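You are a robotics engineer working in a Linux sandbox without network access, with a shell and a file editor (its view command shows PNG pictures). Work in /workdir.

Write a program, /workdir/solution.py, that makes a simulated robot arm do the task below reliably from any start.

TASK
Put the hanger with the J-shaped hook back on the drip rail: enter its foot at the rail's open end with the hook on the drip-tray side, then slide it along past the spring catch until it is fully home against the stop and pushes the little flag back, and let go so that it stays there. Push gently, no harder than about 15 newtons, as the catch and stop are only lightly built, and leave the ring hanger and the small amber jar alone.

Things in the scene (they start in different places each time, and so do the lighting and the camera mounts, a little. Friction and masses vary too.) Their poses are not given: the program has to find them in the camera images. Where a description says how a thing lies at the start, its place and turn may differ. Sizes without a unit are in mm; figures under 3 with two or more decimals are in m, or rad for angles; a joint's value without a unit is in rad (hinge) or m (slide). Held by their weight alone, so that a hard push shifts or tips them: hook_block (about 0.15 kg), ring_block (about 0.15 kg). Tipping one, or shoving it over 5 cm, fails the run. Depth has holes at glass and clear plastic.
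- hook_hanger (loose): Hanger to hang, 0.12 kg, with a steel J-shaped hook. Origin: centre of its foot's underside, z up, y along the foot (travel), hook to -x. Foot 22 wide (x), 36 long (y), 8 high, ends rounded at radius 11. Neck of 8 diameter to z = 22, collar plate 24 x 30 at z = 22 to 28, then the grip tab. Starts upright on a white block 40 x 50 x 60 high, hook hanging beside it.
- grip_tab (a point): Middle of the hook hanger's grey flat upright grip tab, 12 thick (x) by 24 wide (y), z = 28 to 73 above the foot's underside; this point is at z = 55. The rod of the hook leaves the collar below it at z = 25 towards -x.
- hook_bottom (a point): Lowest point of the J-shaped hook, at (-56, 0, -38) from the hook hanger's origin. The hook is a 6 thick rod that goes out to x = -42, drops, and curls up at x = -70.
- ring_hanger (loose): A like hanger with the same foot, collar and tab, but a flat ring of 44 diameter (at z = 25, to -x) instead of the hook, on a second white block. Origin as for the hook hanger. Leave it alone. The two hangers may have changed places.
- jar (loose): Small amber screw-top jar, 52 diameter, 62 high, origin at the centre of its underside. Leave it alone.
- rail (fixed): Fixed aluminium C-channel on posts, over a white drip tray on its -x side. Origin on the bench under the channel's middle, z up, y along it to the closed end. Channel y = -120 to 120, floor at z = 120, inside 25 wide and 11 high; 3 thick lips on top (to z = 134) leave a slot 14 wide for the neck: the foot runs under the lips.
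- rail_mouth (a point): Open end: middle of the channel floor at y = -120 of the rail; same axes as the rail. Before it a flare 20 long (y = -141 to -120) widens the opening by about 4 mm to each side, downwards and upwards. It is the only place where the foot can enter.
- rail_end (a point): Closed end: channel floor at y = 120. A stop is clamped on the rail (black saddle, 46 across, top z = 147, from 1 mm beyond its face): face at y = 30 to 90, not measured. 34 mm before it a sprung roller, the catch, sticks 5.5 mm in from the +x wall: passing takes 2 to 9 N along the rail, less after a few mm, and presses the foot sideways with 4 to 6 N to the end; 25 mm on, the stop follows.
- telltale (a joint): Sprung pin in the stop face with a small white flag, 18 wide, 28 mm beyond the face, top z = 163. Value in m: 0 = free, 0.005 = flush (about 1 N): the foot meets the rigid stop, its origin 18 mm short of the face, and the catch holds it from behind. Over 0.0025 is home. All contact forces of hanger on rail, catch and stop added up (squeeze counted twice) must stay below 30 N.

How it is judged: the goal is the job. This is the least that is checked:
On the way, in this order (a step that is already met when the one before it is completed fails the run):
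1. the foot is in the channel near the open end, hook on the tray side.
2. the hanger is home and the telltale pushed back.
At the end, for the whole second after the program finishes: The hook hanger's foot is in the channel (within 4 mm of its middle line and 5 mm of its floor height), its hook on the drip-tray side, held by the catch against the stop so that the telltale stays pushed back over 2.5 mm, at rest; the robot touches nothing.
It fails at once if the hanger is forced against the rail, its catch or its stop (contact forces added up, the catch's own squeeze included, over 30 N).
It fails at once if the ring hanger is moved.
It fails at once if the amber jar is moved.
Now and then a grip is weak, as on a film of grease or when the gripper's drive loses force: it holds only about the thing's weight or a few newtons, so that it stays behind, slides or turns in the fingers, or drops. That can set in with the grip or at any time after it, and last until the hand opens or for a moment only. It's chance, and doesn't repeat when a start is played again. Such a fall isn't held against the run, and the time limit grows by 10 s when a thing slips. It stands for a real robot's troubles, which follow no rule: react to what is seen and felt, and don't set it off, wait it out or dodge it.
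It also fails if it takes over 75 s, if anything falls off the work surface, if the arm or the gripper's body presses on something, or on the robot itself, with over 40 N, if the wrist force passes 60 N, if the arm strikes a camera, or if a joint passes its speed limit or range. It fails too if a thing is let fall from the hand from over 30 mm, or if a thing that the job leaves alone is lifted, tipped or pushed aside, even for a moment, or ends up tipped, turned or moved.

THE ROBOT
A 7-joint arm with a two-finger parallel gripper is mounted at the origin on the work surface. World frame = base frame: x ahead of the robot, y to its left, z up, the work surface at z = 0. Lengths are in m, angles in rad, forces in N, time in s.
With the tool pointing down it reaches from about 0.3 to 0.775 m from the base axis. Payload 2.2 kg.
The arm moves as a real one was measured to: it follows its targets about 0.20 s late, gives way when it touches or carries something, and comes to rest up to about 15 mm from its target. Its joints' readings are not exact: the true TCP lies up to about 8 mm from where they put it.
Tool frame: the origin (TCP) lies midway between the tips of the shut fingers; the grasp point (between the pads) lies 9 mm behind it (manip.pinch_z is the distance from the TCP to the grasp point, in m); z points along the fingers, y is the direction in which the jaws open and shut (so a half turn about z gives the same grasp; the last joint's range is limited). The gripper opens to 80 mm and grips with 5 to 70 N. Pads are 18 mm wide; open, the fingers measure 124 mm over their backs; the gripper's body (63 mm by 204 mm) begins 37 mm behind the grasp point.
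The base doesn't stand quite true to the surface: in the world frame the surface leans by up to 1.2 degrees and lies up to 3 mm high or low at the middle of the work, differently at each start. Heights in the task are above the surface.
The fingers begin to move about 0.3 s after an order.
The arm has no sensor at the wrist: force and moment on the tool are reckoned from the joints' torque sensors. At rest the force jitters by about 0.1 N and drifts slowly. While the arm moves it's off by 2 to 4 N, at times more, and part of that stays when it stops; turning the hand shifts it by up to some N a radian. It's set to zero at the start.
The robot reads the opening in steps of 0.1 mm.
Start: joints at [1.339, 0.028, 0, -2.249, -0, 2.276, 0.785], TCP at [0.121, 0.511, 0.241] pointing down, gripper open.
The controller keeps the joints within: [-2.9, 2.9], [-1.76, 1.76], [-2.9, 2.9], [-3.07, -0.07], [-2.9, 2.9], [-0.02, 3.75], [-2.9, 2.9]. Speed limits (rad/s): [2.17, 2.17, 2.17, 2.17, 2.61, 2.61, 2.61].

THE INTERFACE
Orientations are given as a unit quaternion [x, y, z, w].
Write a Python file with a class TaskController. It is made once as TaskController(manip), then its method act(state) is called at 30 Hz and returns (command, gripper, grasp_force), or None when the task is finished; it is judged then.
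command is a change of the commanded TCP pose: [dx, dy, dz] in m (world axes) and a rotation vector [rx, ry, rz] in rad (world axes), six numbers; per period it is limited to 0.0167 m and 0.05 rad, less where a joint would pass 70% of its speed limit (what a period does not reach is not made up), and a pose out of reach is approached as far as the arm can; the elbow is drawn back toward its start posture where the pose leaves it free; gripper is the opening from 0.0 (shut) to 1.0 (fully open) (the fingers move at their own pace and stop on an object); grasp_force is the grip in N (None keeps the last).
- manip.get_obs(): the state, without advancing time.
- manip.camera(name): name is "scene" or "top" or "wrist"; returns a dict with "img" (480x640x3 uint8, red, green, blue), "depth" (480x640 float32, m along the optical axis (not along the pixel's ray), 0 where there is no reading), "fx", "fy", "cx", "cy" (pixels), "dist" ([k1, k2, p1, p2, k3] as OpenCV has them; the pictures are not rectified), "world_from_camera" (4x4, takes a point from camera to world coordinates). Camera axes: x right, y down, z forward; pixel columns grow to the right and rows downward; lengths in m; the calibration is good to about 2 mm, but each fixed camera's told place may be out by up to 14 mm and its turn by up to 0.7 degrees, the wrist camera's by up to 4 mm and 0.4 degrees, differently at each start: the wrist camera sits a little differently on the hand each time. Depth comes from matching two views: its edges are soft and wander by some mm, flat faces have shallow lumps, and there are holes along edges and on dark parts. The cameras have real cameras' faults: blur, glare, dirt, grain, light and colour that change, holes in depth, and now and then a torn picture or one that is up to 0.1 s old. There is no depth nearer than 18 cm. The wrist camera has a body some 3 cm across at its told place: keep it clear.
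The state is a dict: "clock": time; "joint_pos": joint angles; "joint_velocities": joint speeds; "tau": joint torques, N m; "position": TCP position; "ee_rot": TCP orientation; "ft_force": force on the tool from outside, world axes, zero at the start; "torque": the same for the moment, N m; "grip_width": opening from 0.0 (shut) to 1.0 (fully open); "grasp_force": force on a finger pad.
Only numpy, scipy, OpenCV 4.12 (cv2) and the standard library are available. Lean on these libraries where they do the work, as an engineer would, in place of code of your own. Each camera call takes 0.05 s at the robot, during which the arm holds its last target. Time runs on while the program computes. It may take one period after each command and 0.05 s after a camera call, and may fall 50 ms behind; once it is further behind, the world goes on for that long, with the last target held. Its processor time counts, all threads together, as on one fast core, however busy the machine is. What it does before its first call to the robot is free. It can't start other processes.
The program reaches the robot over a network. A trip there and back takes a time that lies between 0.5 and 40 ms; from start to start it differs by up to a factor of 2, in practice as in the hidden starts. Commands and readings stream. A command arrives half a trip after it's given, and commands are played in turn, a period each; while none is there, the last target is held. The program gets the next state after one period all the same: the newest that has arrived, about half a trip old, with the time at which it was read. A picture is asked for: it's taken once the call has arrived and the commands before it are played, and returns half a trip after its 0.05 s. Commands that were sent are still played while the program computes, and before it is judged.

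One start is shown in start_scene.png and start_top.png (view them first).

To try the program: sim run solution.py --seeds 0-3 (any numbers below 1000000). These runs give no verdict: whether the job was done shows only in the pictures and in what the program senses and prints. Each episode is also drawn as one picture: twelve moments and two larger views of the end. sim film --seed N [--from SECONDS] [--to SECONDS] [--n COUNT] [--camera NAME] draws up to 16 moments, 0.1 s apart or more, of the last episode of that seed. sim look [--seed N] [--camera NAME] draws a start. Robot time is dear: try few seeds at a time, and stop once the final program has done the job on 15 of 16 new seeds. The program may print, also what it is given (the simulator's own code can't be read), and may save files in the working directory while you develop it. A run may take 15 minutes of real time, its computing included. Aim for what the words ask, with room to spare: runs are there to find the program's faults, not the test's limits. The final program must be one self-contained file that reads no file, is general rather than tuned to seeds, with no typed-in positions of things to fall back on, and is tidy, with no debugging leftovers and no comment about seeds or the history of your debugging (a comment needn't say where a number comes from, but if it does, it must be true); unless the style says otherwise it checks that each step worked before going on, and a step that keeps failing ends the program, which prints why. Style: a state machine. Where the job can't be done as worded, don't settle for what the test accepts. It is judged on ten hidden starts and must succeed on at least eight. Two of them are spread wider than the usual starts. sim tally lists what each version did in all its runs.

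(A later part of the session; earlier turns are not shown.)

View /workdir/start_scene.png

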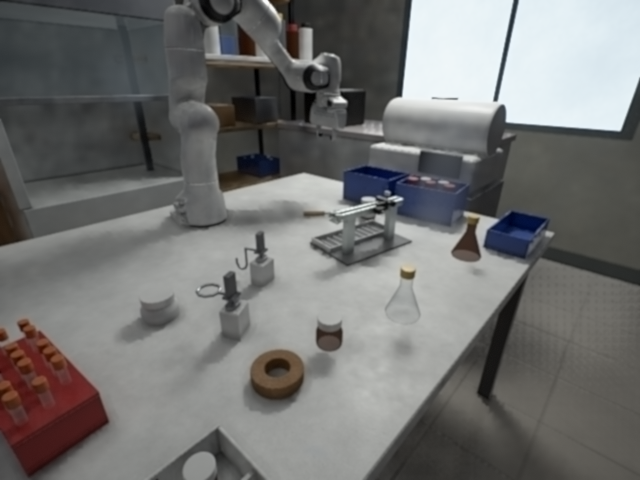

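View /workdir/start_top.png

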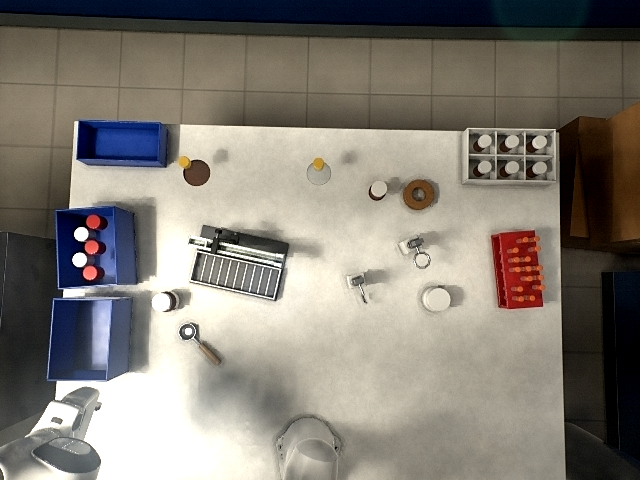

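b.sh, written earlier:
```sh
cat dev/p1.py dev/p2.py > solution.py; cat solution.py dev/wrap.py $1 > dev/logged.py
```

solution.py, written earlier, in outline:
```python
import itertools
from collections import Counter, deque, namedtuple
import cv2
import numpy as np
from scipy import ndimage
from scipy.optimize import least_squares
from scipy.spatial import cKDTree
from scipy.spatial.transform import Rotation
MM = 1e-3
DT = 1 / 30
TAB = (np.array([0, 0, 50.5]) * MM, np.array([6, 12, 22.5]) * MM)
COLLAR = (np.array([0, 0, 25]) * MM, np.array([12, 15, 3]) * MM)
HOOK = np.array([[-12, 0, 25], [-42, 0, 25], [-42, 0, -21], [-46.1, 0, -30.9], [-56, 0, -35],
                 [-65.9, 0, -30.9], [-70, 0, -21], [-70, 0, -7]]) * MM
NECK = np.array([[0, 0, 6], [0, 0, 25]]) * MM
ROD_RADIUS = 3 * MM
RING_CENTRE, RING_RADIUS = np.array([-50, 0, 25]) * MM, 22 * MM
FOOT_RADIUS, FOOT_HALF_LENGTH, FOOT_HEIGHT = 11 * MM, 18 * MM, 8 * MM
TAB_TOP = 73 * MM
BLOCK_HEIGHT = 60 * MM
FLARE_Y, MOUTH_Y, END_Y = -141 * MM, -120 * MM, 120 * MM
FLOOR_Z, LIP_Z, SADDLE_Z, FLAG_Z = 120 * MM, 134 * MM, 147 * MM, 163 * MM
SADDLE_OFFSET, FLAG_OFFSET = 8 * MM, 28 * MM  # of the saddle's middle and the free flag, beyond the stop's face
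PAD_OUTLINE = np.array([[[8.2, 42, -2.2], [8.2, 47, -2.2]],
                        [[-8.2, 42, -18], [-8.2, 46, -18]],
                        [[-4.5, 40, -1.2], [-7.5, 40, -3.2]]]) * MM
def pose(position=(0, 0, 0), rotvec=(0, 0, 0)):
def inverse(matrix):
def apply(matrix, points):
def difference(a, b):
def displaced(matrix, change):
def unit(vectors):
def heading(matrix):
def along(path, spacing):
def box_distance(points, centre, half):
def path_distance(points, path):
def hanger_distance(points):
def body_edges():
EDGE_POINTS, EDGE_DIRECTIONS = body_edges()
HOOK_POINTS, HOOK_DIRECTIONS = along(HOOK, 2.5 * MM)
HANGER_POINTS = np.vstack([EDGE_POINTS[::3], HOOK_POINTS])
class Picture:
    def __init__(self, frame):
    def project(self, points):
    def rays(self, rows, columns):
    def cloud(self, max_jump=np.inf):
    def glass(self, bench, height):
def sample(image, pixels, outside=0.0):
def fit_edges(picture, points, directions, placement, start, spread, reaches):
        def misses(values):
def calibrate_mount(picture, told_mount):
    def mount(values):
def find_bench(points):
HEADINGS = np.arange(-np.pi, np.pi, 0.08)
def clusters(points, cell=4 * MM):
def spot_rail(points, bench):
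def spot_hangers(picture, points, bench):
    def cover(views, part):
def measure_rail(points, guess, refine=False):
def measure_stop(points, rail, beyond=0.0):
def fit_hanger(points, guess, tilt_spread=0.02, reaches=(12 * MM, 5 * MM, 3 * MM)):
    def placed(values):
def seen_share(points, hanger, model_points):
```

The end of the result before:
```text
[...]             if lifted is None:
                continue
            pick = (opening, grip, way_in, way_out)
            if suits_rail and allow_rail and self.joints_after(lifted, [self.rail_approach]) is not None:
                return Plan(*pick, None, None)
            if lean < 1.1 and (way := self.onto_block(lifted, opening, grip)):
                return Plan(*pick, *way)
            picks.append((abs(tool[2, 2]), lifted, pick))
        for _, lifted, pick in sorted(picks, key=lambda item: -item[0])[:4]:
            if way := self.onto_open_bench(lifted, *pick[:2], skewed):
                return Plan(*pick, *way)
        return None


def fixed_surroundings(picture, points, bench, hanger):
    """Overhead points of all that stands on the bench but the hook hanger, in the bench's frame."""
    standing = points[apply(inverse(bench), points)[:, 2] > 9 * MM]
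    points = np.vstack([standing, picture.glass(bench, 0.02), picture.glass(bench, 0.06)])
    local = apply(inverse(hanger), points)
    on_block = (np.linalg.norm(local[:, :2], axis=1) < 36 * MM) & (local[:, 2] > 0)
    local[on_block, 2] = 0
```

```bash
cd /workdir; sh dev/b.sh dev/drop.py; sim run dev/logged.py --seeds 16-19 | grep -v drawn | tr -s ' ' | awk '/^seed|peaks|pkl/{print "\n"$0;next}{printf "%s;",$0}'
```

```text

seed 16: ran (58.62 s, 2.04 s of it while the program computed)

 peaks (forces smoothed over 0.04 s; joint_speed as a share of its limit): {'wrist_N': 5.84, 'joint_speed': 0.61}
 printed:; 0.0 s survey; 0.1 s view_rail; 2.8 s view_hanger; 5.9 s grasp; 9.9 s lift; 11.0 s carry; inject at 13.470930440148967; 14.1 s line_up; 14.6 s the hanger has left the fingers; 14.6 s search; 19.6 s plan_pick; 21.1 s pick_up; 27.5 s set_down; 33.5 s view_hanger; 34.8 s grasp; 38.4 s lift; 39.6 s carry; 42.7 s line_up; 44.6 s enter; 48.3 s push_home; 54.6 s release; 55.8 s inspect; 57.1 s foot 1.3 mm short of the stop, flag pushed back 5.0 mm; 57.3 s the hanger is home;
 /workdir/data/run_22015448.pkl

seed 17: ran (45.84 s, 1.34 s of it while the program computed)

 peaks (forces smoothed over 0.04 s; joint_speed as a share of its limit): {'wrist_N': 6.49, 'joint_speed': 0.46}
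 printed:; 0.0 s survey; 0.1 s view_rail; 4.0 s view_hanger; 7.0 s grasp; 11.0 s lift; 12.1 s carry; inject at 12.175816214264941; 13.1 s the hanger has left the fingers; 13.1 s search; 15.5 s plan_pick; 17.0 s pick_up; 22.5 s carry; 24.8 s line_up; 27.0 s enter; 30.6 s release; 31.8 s inspect; 33.3 s regrip; 36.2 s push_home; 41.9 s release; 43.1 s inspect; 44.3 s foot 1.6 mm short of the stop, flag pushed back 4.8 mm; 44.5 s the hanger is home;
 /workdir/data/run_22013091.pkl

seed 18: ran (68.71 s, 1.43 s of it while the program computed)

 peaks (forces smoothed over 0.04 s; joint_speed as a share of its limit): {'wrist_N': 6.58, 'joint_speed': 0.46}
 printed:; 0.0 s survey; 0.1 s view_rail; 3.0 s view_hanger; 6.1 s grasp; 10.0 s lift; 11.2 s carry; inject at 14.03591818864965; 14.4 s line_up; 15.0 s the hanger has left the fingers; 15.0 s search; 17.4 s plan_pick; 19.2 s pick_up; 27.0 s set_down; 33.3 s view_hanger; 36.0 s grasp; 39.4 s lift; 40.5 s the grip is weak; 43.3 s view_hanger; 44.4 s grasp; 47.9 s lift; 49.0 s carry; 52.3 s line_up; 54.3 s enter; 58.0 s push_home; 64.6 s release; 65.8 s inspect; 67.1 s foot 0.2 mm short of the stop, flag pushed back 5.2 mm; 67.4 s the hanger is home;
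 /workdir/data/run_22017233.pkl

seed 19: ran (58.03 s, 1.07 s of it while the program computed)

 peaks (forces smoothed over 0.04 s; joint_speed as a share of its limit): {'wrist_N': 6.0, 'joint_speed': 0.49}
 printed:; 0.0 s survey; 0.1 s view_rail; 3.2 s view_hanger; 6.6 s grasp; 9.8 s lift; 11.0 s carry; inject at 11.509580916013382; 12.4 s the hanger has left the fingers; 12.4 s search; 14.7 s plan_pick; 16.7 s pick_up; 24.0 s set_down; 31.3 s view_hanger; 34.1 s grasp; 37.9 s lift; 39.1 s carry; 42.8 s line_up; 44.8 s enter; 48.5 s push_home; 54.0 s release; 55.2 s inspect; 56.5 s foot 1.2 mm short of the stop, flag pushed back 4.4 mm; 56.7 s the hanger is home;
 /workdir/data/run_22014745.pkl
4 run;
```

```bash
cd /workdir; md5sum solution.py; sim run solution.py --seeds 200-207 > f1.txt; cat > dev/sum.sh <<'E'
tr -s ' ' < $1 | sed 's/peaks (.*): //' | awk '/^seed/{printf "\n%s",$0;next}{printf " |%s",$0}' | sed -E 's/\| [0-9.]+ s (survey|view_rail|line_up|printed:)//g'
E
sh dev/sum.sh f1.txt
```

```text
f4e19aa03d1283238b699962ab5ec2fd  solution.py

seed 200: ran (29.82 s, 0.29 s of it while the program computed) | {'wrist_N': 6.75, 'joint_speed': 0.35} | printed:   | 4.0 s view_hanger | 6.5 s grasp | 10.5 s lift | 11.7 s carry  | 15.9 s enter | 19.6 s push_home | 25.8 s release | 27.0 s inspect | 28.3 s foot 2.1 mm short of the stop, flag pushed back 5.1 mm | 28.5 s the hanger is home
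seed 201: ran (30.76 s, 0.35 s of it while the program computed) | {'wrist_N': 6.03, 'joint_speed': 0.4} | printed:   | 3.6 s view_hanger | 7.0 s grasp | 11.0 s lift | 12.1 s carry  | 17.4 s enter | 21.0 s push_home | 26.8 s release | 27.9 s inspect | 29.2 s foot 1.6 mm short of the stop, flag pushed back 5.0 mm | 29.4 s the hanger is home
seed 202: ran (29.55 s, 0.61 s of it while the program computed) | {'wrist_N': 6.95, 'joint_speed': 0.49} | printed:   | 2.9 s view_hanger | 5.8 s grasp | 9.4 s lift | 10.6 s carry  | 15.5 s enter | 19.2 s push_home | 25.4 s release | 26.6 s inspect | 27.8 s foot 1.4 mm short of the stop, flag pushed back 4.6 mm | 28.2 s the hanger is home
seed 203: ran (30.08 s, 0.76 s of it while the program computed) | {'wrist_N': 6.02, 'joint_speed': 0.44} | printed:   | 3.5 s view_hanger | 6.8 s grasp | 10.0 s lift | 11.1 s carry  | 16.3 s enter | 19.9 s push_home | 25.8 s release | 27.0 s inspect | 28.2 s foot 2.1 mm short of the stop, flag pushed back 4.8 mm | 28.8 s the hanger is home
seed 204: ran (30.34 s, 0.35 s of it while the program computed) | {'wrist_N': 8.15, 'joint_speed': 0.46} | printed:   | 3.8 s view_hanger | 7.2 s grasp | 10.8 s lift | 11.9 s carry  | 17.0 s enter | 20.7 s push_home | 26.3 s release | 27.5 s inspect | 28.8 s foot 1.6 mm short of the stop, flag pushed back 4.1 mm | 29.0 s the hanger is home
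seed 205: ran (30.25 s, 0.27 s of it while the program computed) | {'wrist_N': 8.1, 'joint_speed': 0.42} | printed:   | 4.2 s view_hanger | 6.9 s grasp | 10.8 s lift | 12.0 s carry  | 16.7 s enter | 20.4 s push_home | 26.2 s release | 27.4 s inspect | 28.7 s foot 1.3 mm short of the stop, flag pushed back 4.9 mm | 28.9 s the hanger is home
seed 206: ran (30.41 s, 0.33 s of it while the program computed) | {'wrist_N': 5.92, 'joint_speed': 0.44} | printed:   | 3.7 s view_hanger | 6.3 s grasp | 10.0 s lift | 11.1 s carry  | 16.1 s enter | 19.7 s push_home | 26.4 s release | 27.6 s inspect | 28.9 s foot 1.7 mm short of the stop, flag pushed back 4.8 mm | 29.1 s the hanger is home
seed 207: ran (38.28 s, 0.38 s of it while the program computed) | {'wrist_N': 7.37, 'joint_speed': 0.47} | printed:   | 3.1 s view_hanger | 5.9 s grasp | 9.6 s lift | 10.8 s the grip is weak | 13.2 s view_hanger | 14.3 s grasp | 18.3 s lift | 19.4 s carry  | 24.1 s enter | 27.8 s push_home | 34.3 s release | 35.5 s inspect | 36.8 s foot 1.3 mm short of the stop, flag pushed back 4.6 mm | 37.0 s the hanger is home
seed 200 drawn, picture: /workdir/pics/film_47_200.png
seed 201 drawn, picture: /workdir/pics/film_47_201.png
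seed 202 drawn, picture: /workdir/pics/film_47_202.png
seed 203 drawn, picture: /workdir/pics/film_47_203.png
seed 204 drawn, picture: /workdir/pics/film_47_204.png
seed 205 drawn, picture: /workdir/pics/film_47_205.png
seed 206 drawn, picture: /workdir/pics/film_47_206.png
seed 207 drawn, picture: /workdir/pics/film_47_207.png |8 run
```

```bash
cd /workdir; sim run solution.py --seeds 208-215 > f2.txt; sh dev/sum.sh f2.txt | grep -v drawn; python3 - <<'E'
import cv2,numpy as np,glob
W=[];T=[]
for s in range(200,216):
    a=cv2.imread(glob.glob(f'pics/film_*_{s}.png')[0]);w=a[675+60:675+340,200:440].copy();cv2.putText(w,str(s),(3,20),0,.6,(0,0,255),2);W.append(w)
    T.append(np.vstack([a[70:200,60:240],a[450+70:450+200,960:1140]]))
cv2.imwrite('m.png',np.vstack([np.hstack(W[:8]),np.hstack(W[8:])]))
cv2.imwrite('m2.png',cv2.resize(np.vstack([np.hstack(T[:8]),np.hstack(T[8:])]),None,fx=1.4,fy=1.4,interpolation=2))
E
```

View /workdir/m.png

View /workdir/m2.png

```text

seed 208: ran (30.39 s, 0.31 s of it while the program computed) | {'wrist_N': 5.77, 'joint_speed': 0.42} | printed:   | 4.0 s view_hanger | 6.7 s grasp | 10.4 s lift | 11.6 s carry  | 16.2 s enter | 19.8 s push_home | 26.4 s release | 27.6 s inspect | 28.9 s foot 1.1 mm short of the stop, flag pushed back 4.8 mm | 29.1 s the hanger is home
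seed 209: ran (29.25 s, 0.49 s of it while the program computed) | {'wrist_N': 6.16, 'joint_speed': 0.33} | printed:   | 3.6 s view_hanger | 6.7 s grasp | 9.9 s lift | 11.1 s carry  | 16.1 s enter | 19.7 s push_home | 25.4 s release | 26.6 s inspect | 27.7 s foot 1.9 mm short of the stop, flag pushed back 5.2 mm | 27.9 s the hanger is home
seed 210: ran (39.66 s, 0.45 s of it while the program computed) | {'wrist_N': 5.35, 'joint_speed': 0.41} | printed:   | 3.7 s view_hanger | 7.3 s grasp | 11.1 s lift | 12.2 s the grip is weak | 14.7 s view_hanger | 15.9 s grasp | 19.4 s lift | 20.6 s carry  | 26.8 s enter | 30.4 s push_home | 35.6 s release | 36.8 s inspect | 38.1 s foot 2.3 mm short of the stop, flag pushed back 4.4 mm | 38.3 s the hanger is home
seed 211: ran (28.88 s, 0.41 s of it while the program computed) | {'wrist_N': 6.97, 'joint_speed': 0.42} | printed:   | 3.5 s view_hanger | 6.1 s grasp | 10.1 s lift | 11.2 s carry  | 15.6 s enter | 19.2 s push_home | 24.9 s release | 26.1 s inspect | 27.3 s foot 2.0 mm short of the stop, flag pushed back 5.0 mm | 27.6 s the hanger is home
seed 212: ran (29.02 s, 0.56 s of it while the program computed) | {'wrist_N': 7.27, 'joint_speed': 0.44} | printed:   | 3.6 s view_hanger | 6.4 s grasp | 10.1 s lift | 11.3 s carry  | 15.9 s enter | 19.6 s push_home | 25.1 s release | 26.3 s inspect | 27.4 s foot 2.0 mm short of the stop, flag pushed back 4.3 mm | 27.7 s the hanger is home
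seed 213: ran (30.76 s, 0.33 s of it while the program computed) | {'wrist_N': 7.35, 'joint_speed': 0.38} | printed:   | 3.6 s view_hanger | 6.8 s grasp | 10.7 s lift | 11.8 s carry  | 17.3 s enter | 20.9 s push_home | 26.8 s release | 28.0 s inspect | 29.3 s foot 2.2 mm short of the stop, flag pushed back 4.3 mm | 29.4 s the hanger is home
seed 214: ran (29.68 s, 0.41 s of it while the program computed) | {'wrist_N': 6.31, 'joint_speed': 0.46} | printed:   | 3.0 s view_hanger | 6.0 s grasp | 9.8 s lift | 11.0 s carry  | 15.9 s enter | 19.5 s push_home | 25.8 s release | 27.0 s inspect | 28.1 s foot 1.7 mm short of the stop, flag pushed back 5.0 mm | 28.4 s the hanger is home
seed 215: ran (31.31 s, 0.47 s of it while the program computed) | {'wrist_N': 7.55, 'joint_speed': 0.54} | printed:   | 3.8 s view_hanger | 6.4 s grasp | 10.0 s lift | 11.1 s carry  | 17.3 s enter | 20.9 s push_home | 27.2 s release | 28.4 s inspect | 29.6 s foot 1.7 mm short of the stop, flag pushed back 4.4 mm | 30.0 s the hanger is home
```

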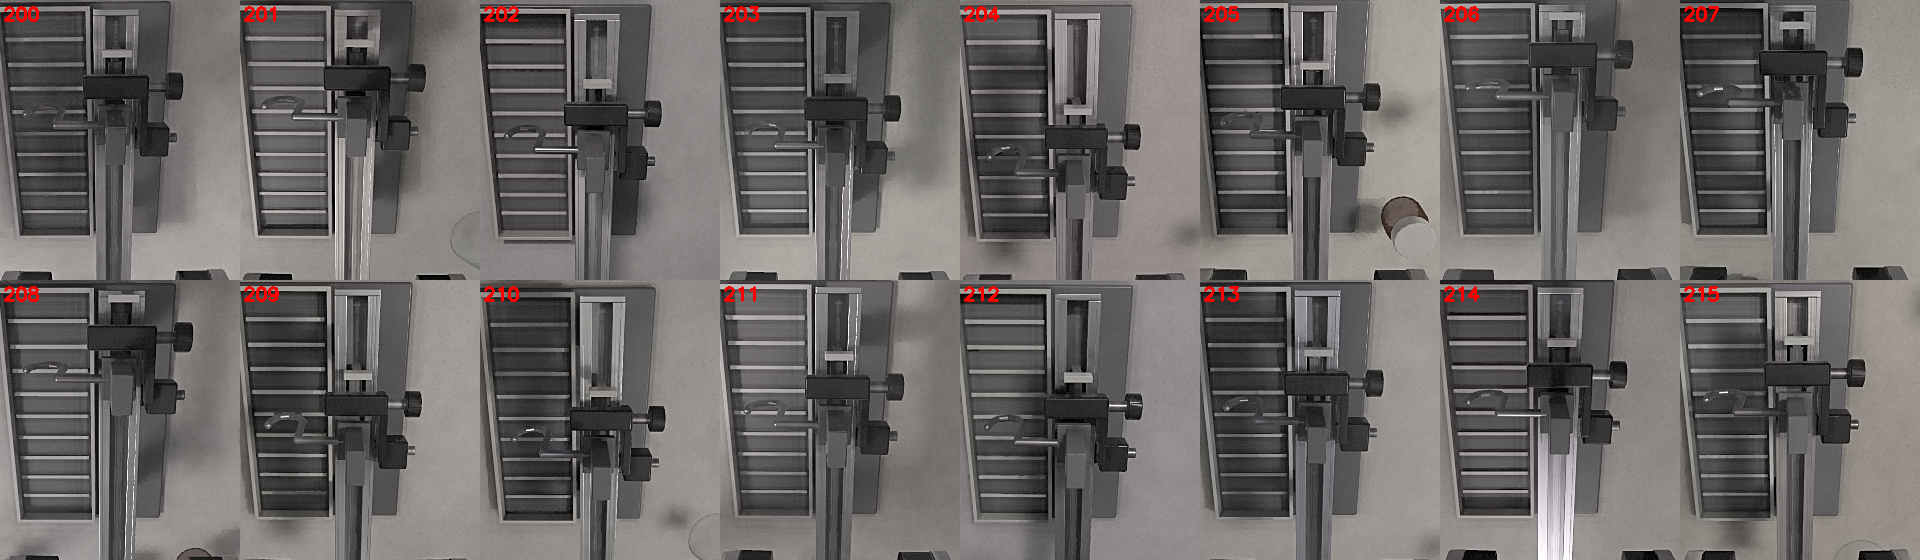

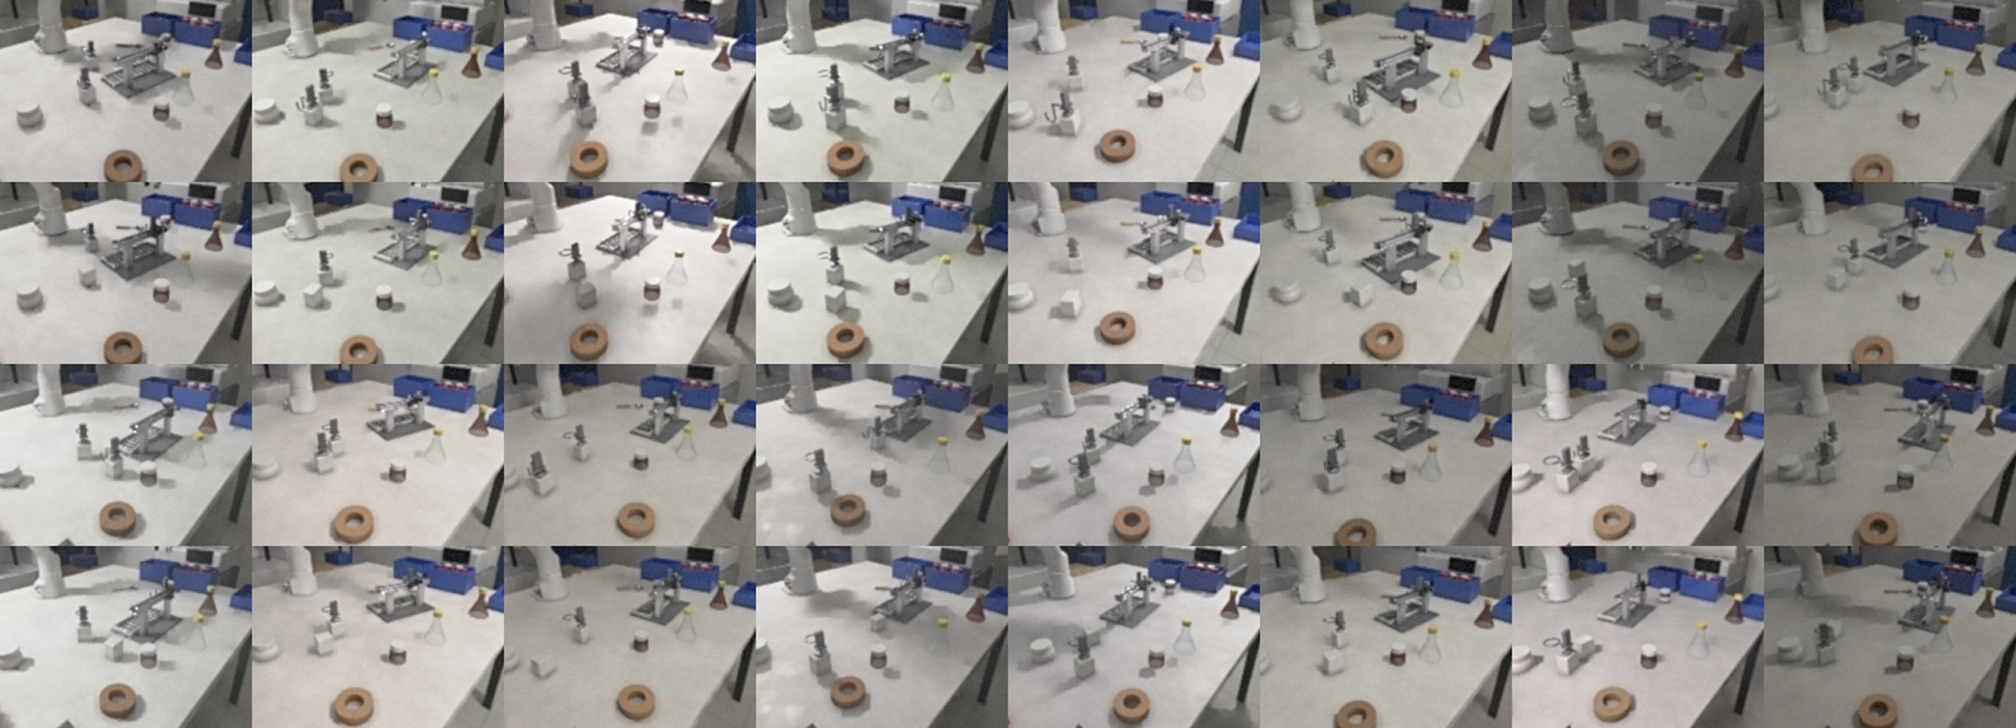

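```bash
cd /workdir; md5sum solution.py; sim tally | tail -40; grep -nE "open\(|seed|pickle|TODO" solution.py; rm -rf data m*.png f1.txt f2.txt __pycache__; ls
```

```text
f4e19aa03d1283238b699962ab5ec2fd  solution.py
version 1, dev/cap.py: 8 runs, on seeds 0-7; peak wrist force 0 N, highest fall 0 mm, largest shift of a thing to be left alone 0 mm
version 2, dev/ex.py: 1 runs, on seeds 0; peak wrist force 2 N, highest fall 0 mm, largest shift of a thing to be left alone 0 mm
version 3, dev/logged.py: 2 runs, on seeds 0-1; peak wrist force 8 N, highest fall 0 mm, largest shift of a thing to be left alone 0 mm
version 4, dev/logged.py: 4 runs, on seeds 2-5; peak wrist force 8 N, highest fall 0 mm, largest shift of a thing to be left alone 0 mm
version 5, dev/logged.py: 4 runs, on seeds 6-9; peak wrist force 4 N, highest fall 147 mm, largest shift of a thing to be left alone 15 mm
version 6, dev/logged.py: 4 runs, on seeds 6-9; peak wrist force 7 N, highest fall 131 mm, largest shift of a thing to be left alone 4 mm
version 7, dev/logged.py: 4 runs, on seeds 10-13; peak wrist force 12 N, highest fall 0 mm, largest shift of a thing to be left alone 0 mm
version 8, solution.py: 4 runs, on seeds 100-103; peak wrist force 9 N, highest fall 0 mm, largest shift of a thing to be left alone 0 mm
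version 9, dev/logged.py: 2 runs, on seeds 101-102; peak wrist force 10 N, highest fall 0 mm, largest shift of a thing to be left alone 0 mm
version 10, dev/logged.py: 2 runs, on seeds 14-15; peak wrist force 6 N, highest fall 0 mm, largest shift of a thing to be left alone 0 mm
version 11, dev/logged.py: 4 runs, on seeds 16-19; peak wrist force 7 N, highest fall 143 mm, largest shift of a thing to be left alone 8 mm
version 12, solution.py as it stands: 16 runs, on seeds 200-215; peak wrist force 8 N, highest fall 0 mm, largest shift of a thing to be left alone 0 mm
864:    def open(self, opening):
1080:        yield from self.arm.open(max(GRASP_OPENING, self.arm.opening))
1281:            yield from arm.open(plan.opening)
1298:        yield from arm.open(plan.opening)
dev
pics
solution.py
start_scene.png
start_top.png
```

```bash
cd /workdir; for x in "16 19 57" "17 15.5 44" "18 17.4 67" "19 14.7 56"; do set -- $x; sim film --seed $1 --from 0 --to $2 --n 2 --camera scene;  sim film --seed $1 --from $2 --to $3 --n 2 --camera scene; done > l.txt; cat l.txt; python3 - <<'E'
import cv2,numpy as np
F=[l.split()[-1] for l in open('l.txt')];I=[cv2.imread(f) for f in F];print([i.shape for i in I])
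R=[]
for k in range(4):
    a,b=I[2*k],I[2*k+1];h=a.shape[0];w=h*4//3
    fr=[a[:,:w],a[:,w:2*w],b[:,w:2*w]];g=[cv2.cvtColor(x,6).astype(float) for x in fr];g=[x/cv2.GaussianBlur(x,(0,0),w/30) for x in g]
    d=[cv2.cvtColor(np.uint8(np.clip(128+250*(g[i+1]-g[i]),0,255)),8) for i in(0,1)]
    R.append(np.hstack([cv2.resize(x[h//4:h*7//8,w//8:w*3//4],(480,360),interpolation=2) for x in [fr[0],fr[1]]+d]))
cv2.imwrite('m.png',np.vstack(R))
E
```

View /workdir/m.png

```text
picture: /workdir/pics/part_1_16.png
picture: /workdir/pics/part_2_16.png
picture: /workdir/pics/part_3_17.png
picture: /workdir/pics/part_4_17.png
picture: /workdir/pics/part_5_18.png
picture: /workdir/pics/part_6_18.png
picture: /workdir/pics/part_7_19.png
picture: /workdir/pics/part_8_19.png
[(450, 1200, 3), (450, 1200, 3), (450, 1200, 3), (450, 1200, 3), (450, 1200, 3), (450, 1200, 3), (450, 1200, 3), (450, 1200, 3)]
```

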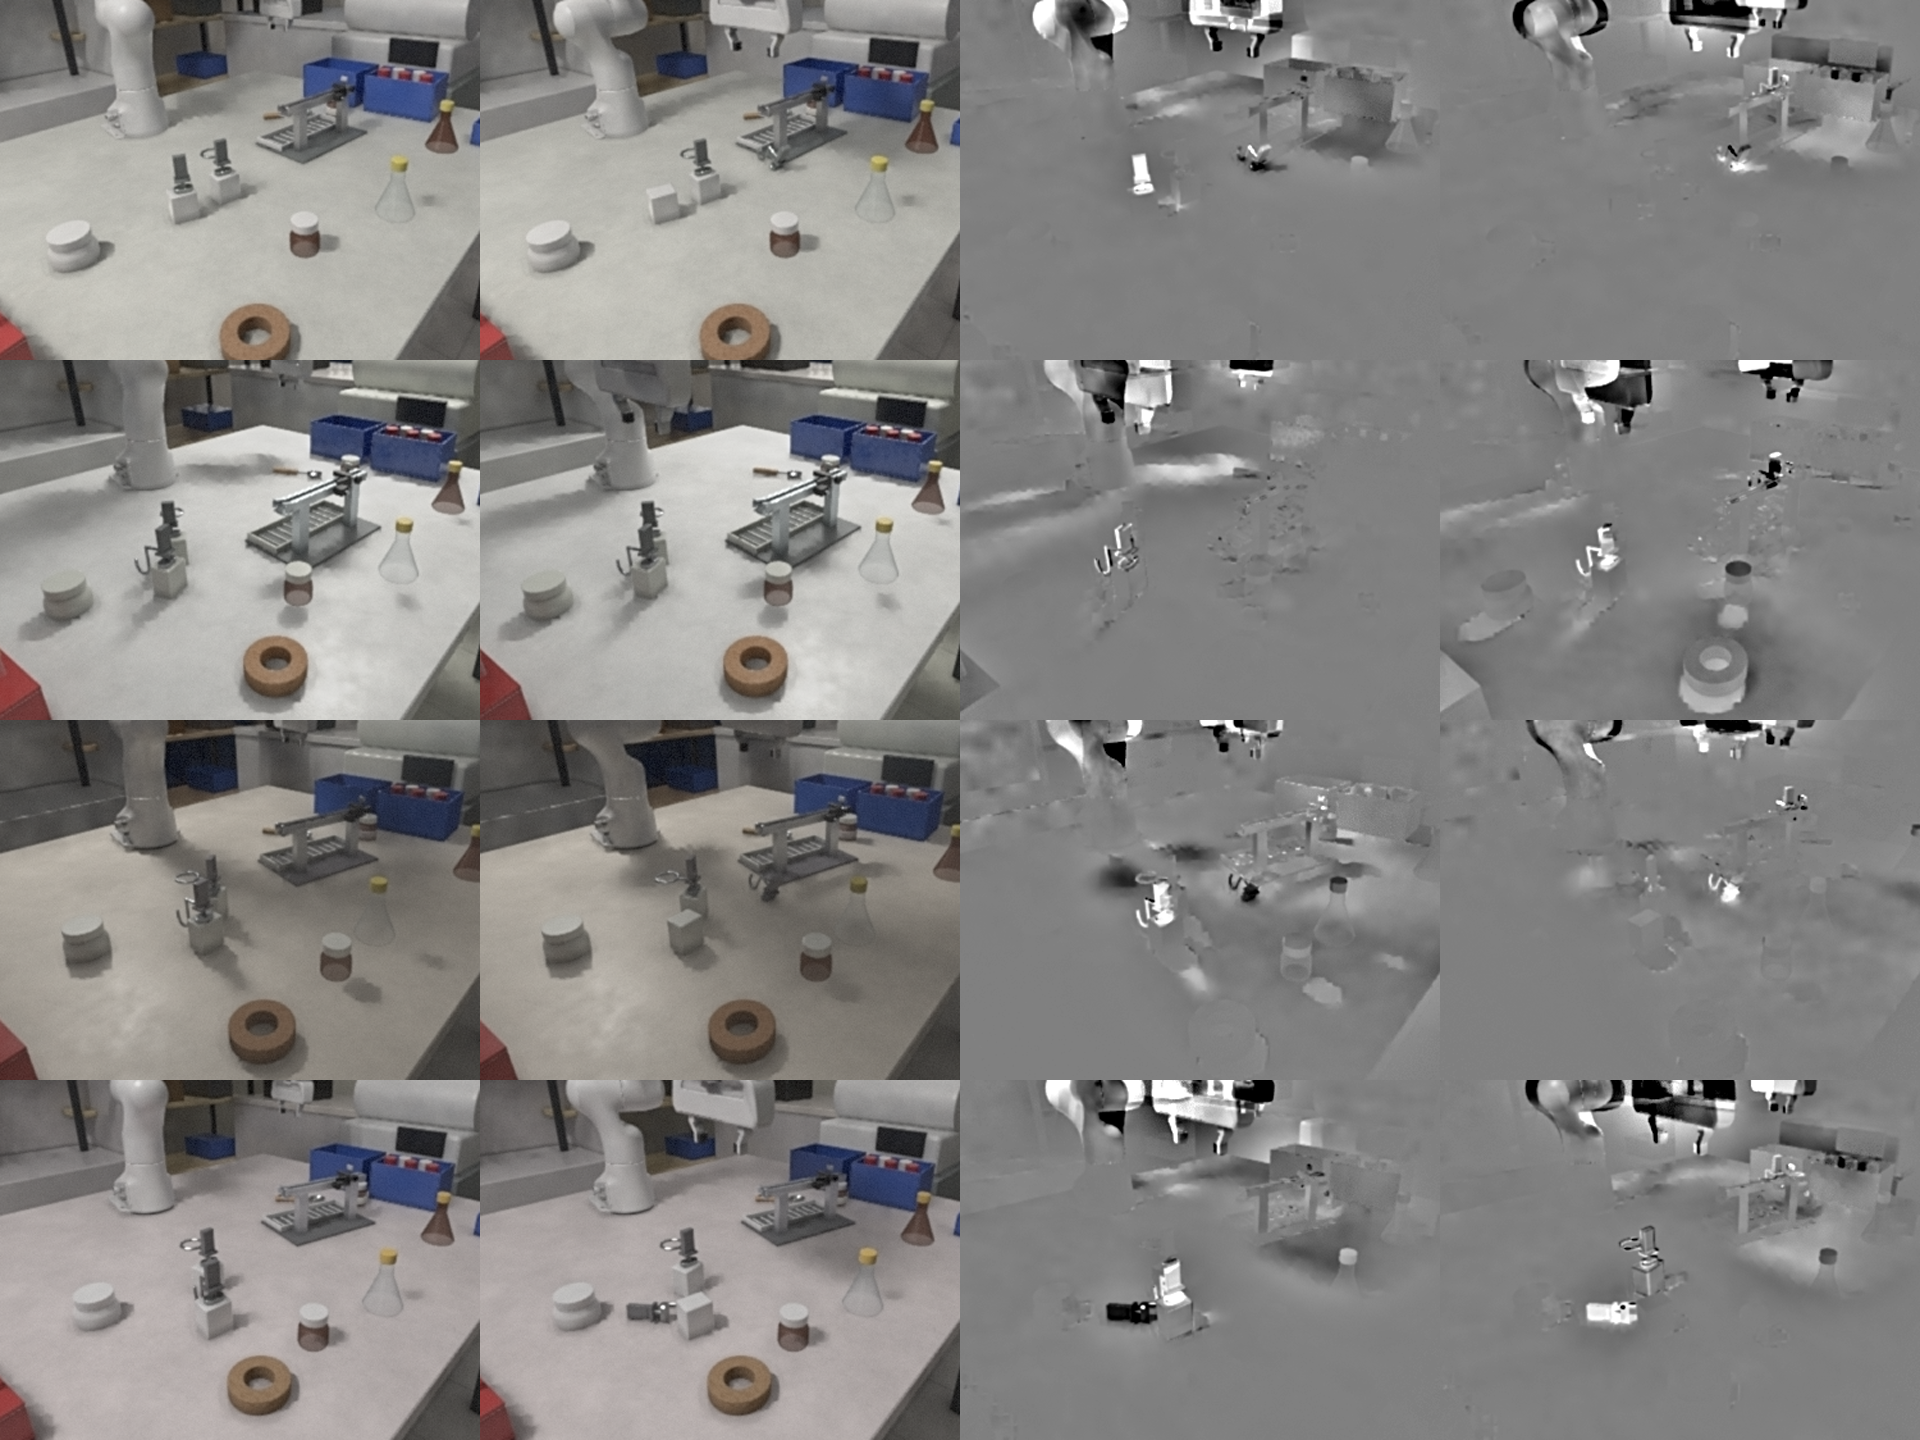

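```bash
cd /workdir; sim film --seed 19 --from 18 --to 33 --n 16 --camera scene; sim film --seed 19 --from 25.5 --to 31.5 --n 6 --camera scene
```

View /workdir/pics/part_9_19.png

View /workdir/pics/part_10_19.png

```text
picture: /workdir/pics/part_9_19.png
picture: /workdir/pics/part_10_19.png
```

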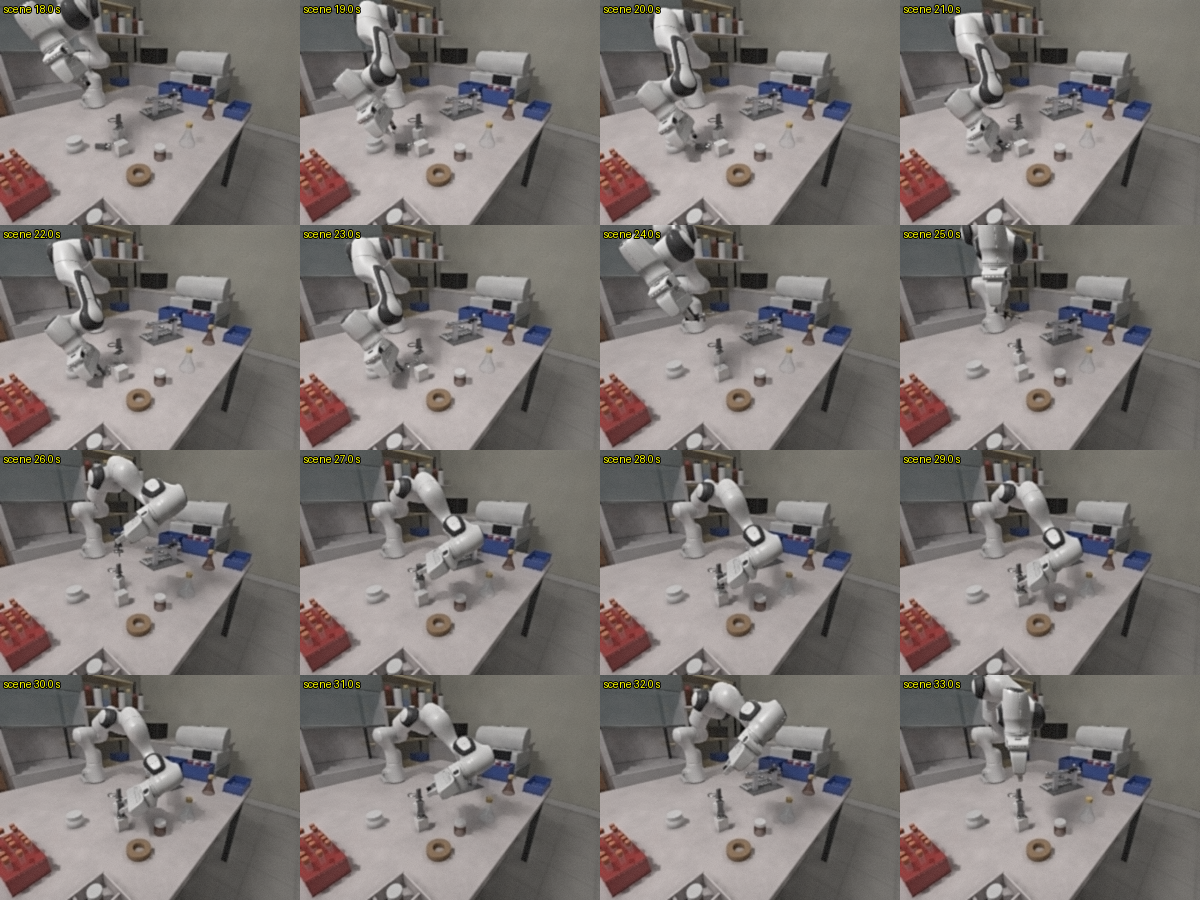

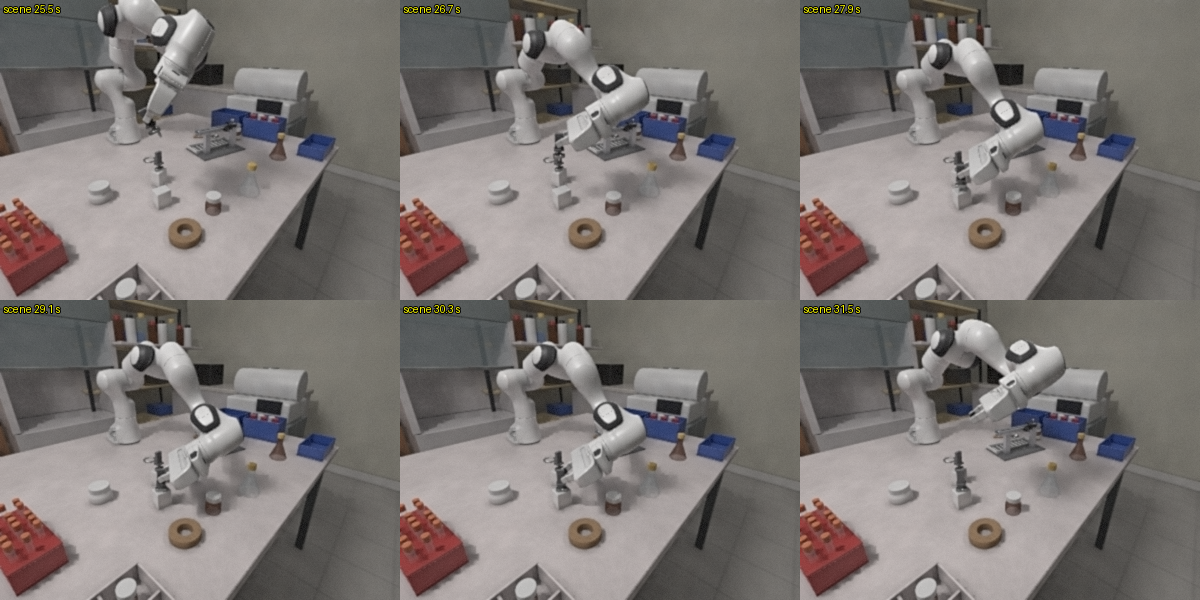

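```bash
cd /workdir; for x in "15 19" "20 21" "22 23" "24 25.5" "27.9 29.1" "31.5 34" "36 42" "45 56"; do set -- $x; sim film --seed 19 --from $1 --to $2 --n 2 --camera scene; done > l.txt; python3 - <<'E'
import cv2,numpy as np
F=[l.split()[-1] for l in open('l.txt')];I=[cv2.imread(f) for f in F]
fr=[a[205:325,k*600+170:k*600+290] for a in I for k in(0,1)]
n=lambda x:(lambda g:g/cv2.GaussianBlur(g,(0,0),15))(cv2.cvtColor(x,6).astype(float))
T=[np.vstack([cv2.resize(x,None,fx=2,fy=2,interpolation=2),cv2.resize(cv2.cvtColor(np.uint8(np.clip(128+250*(n(x)-n(fr[0])),0,255)),8),None,fx=2,fy=2)]) for x in fr]
cv2.imwrite('m.png',np.vstack([np.hstack(T[:8]),np.hstack(T[8:])]))
E
```

View /workdir/m.png

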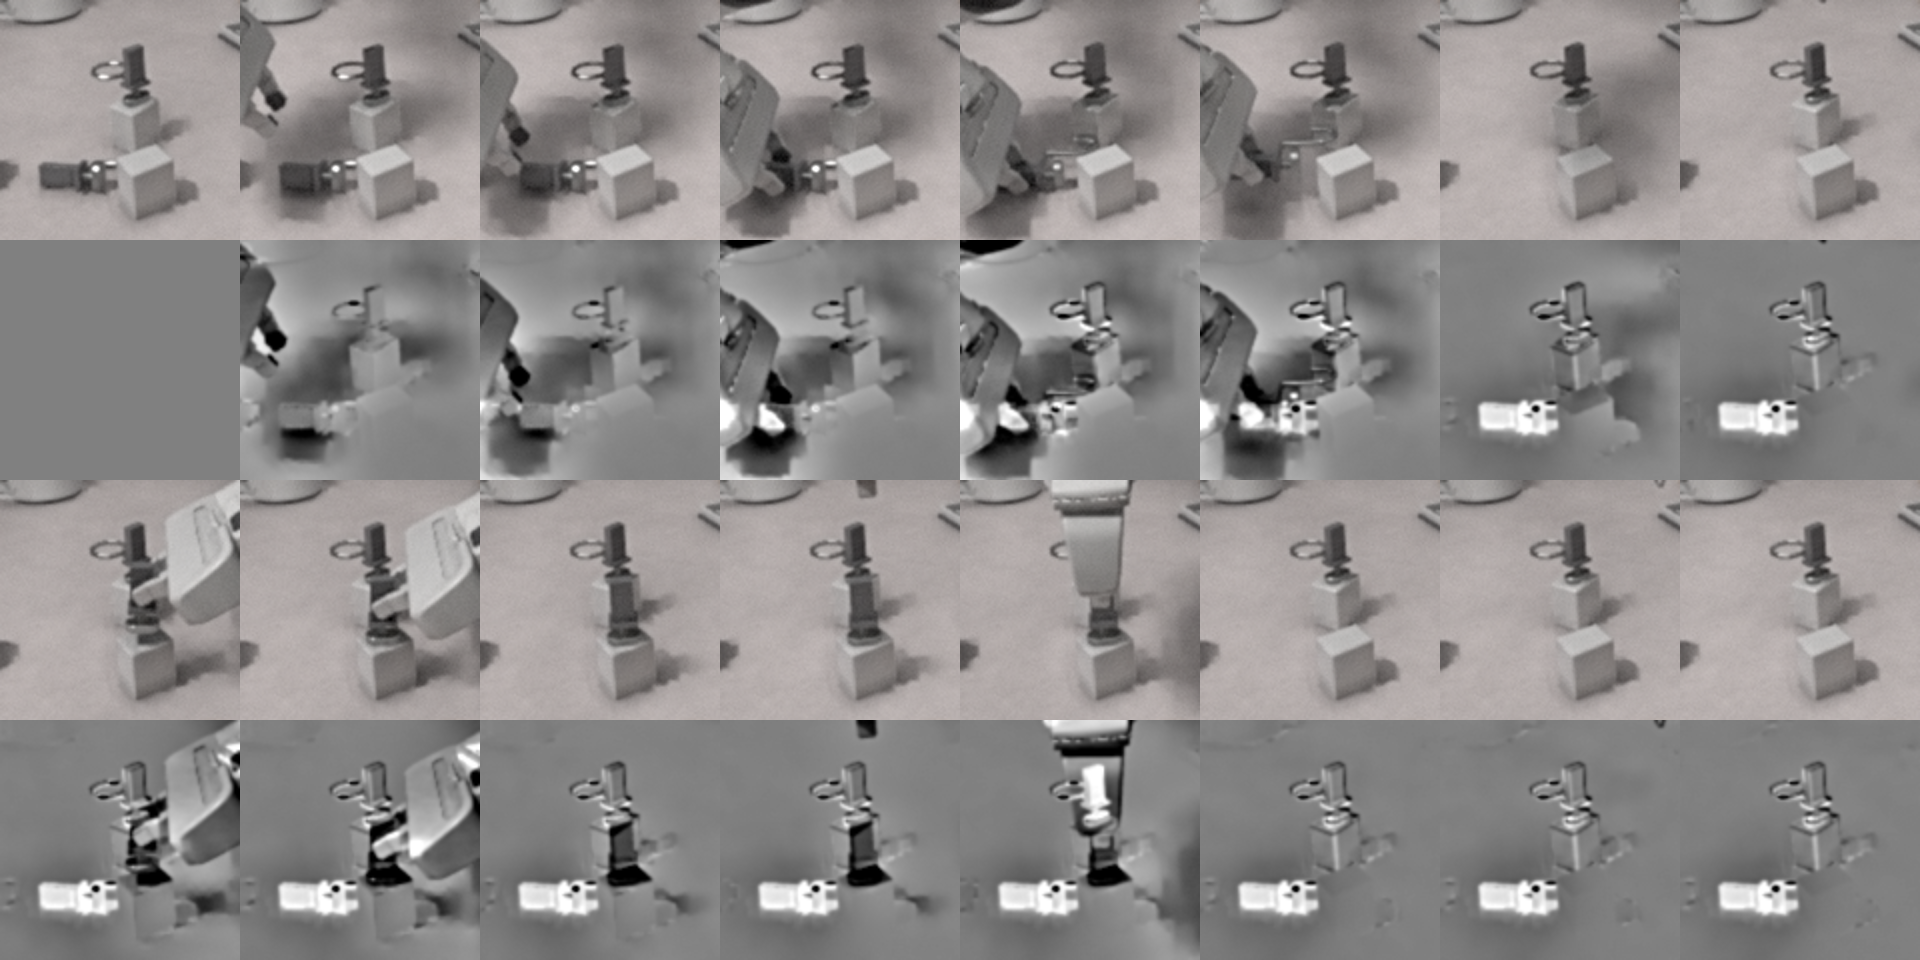

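```bash
cd /workdir; rm -f m.png l.txt; md5sum solution.py; python3 -B -c "import solution; print(solution.TaskController)"
```

```text
f4e19aa03d1283238b699962ab5ec2fd  solution.py
<class 'solution.TaskController'>
```

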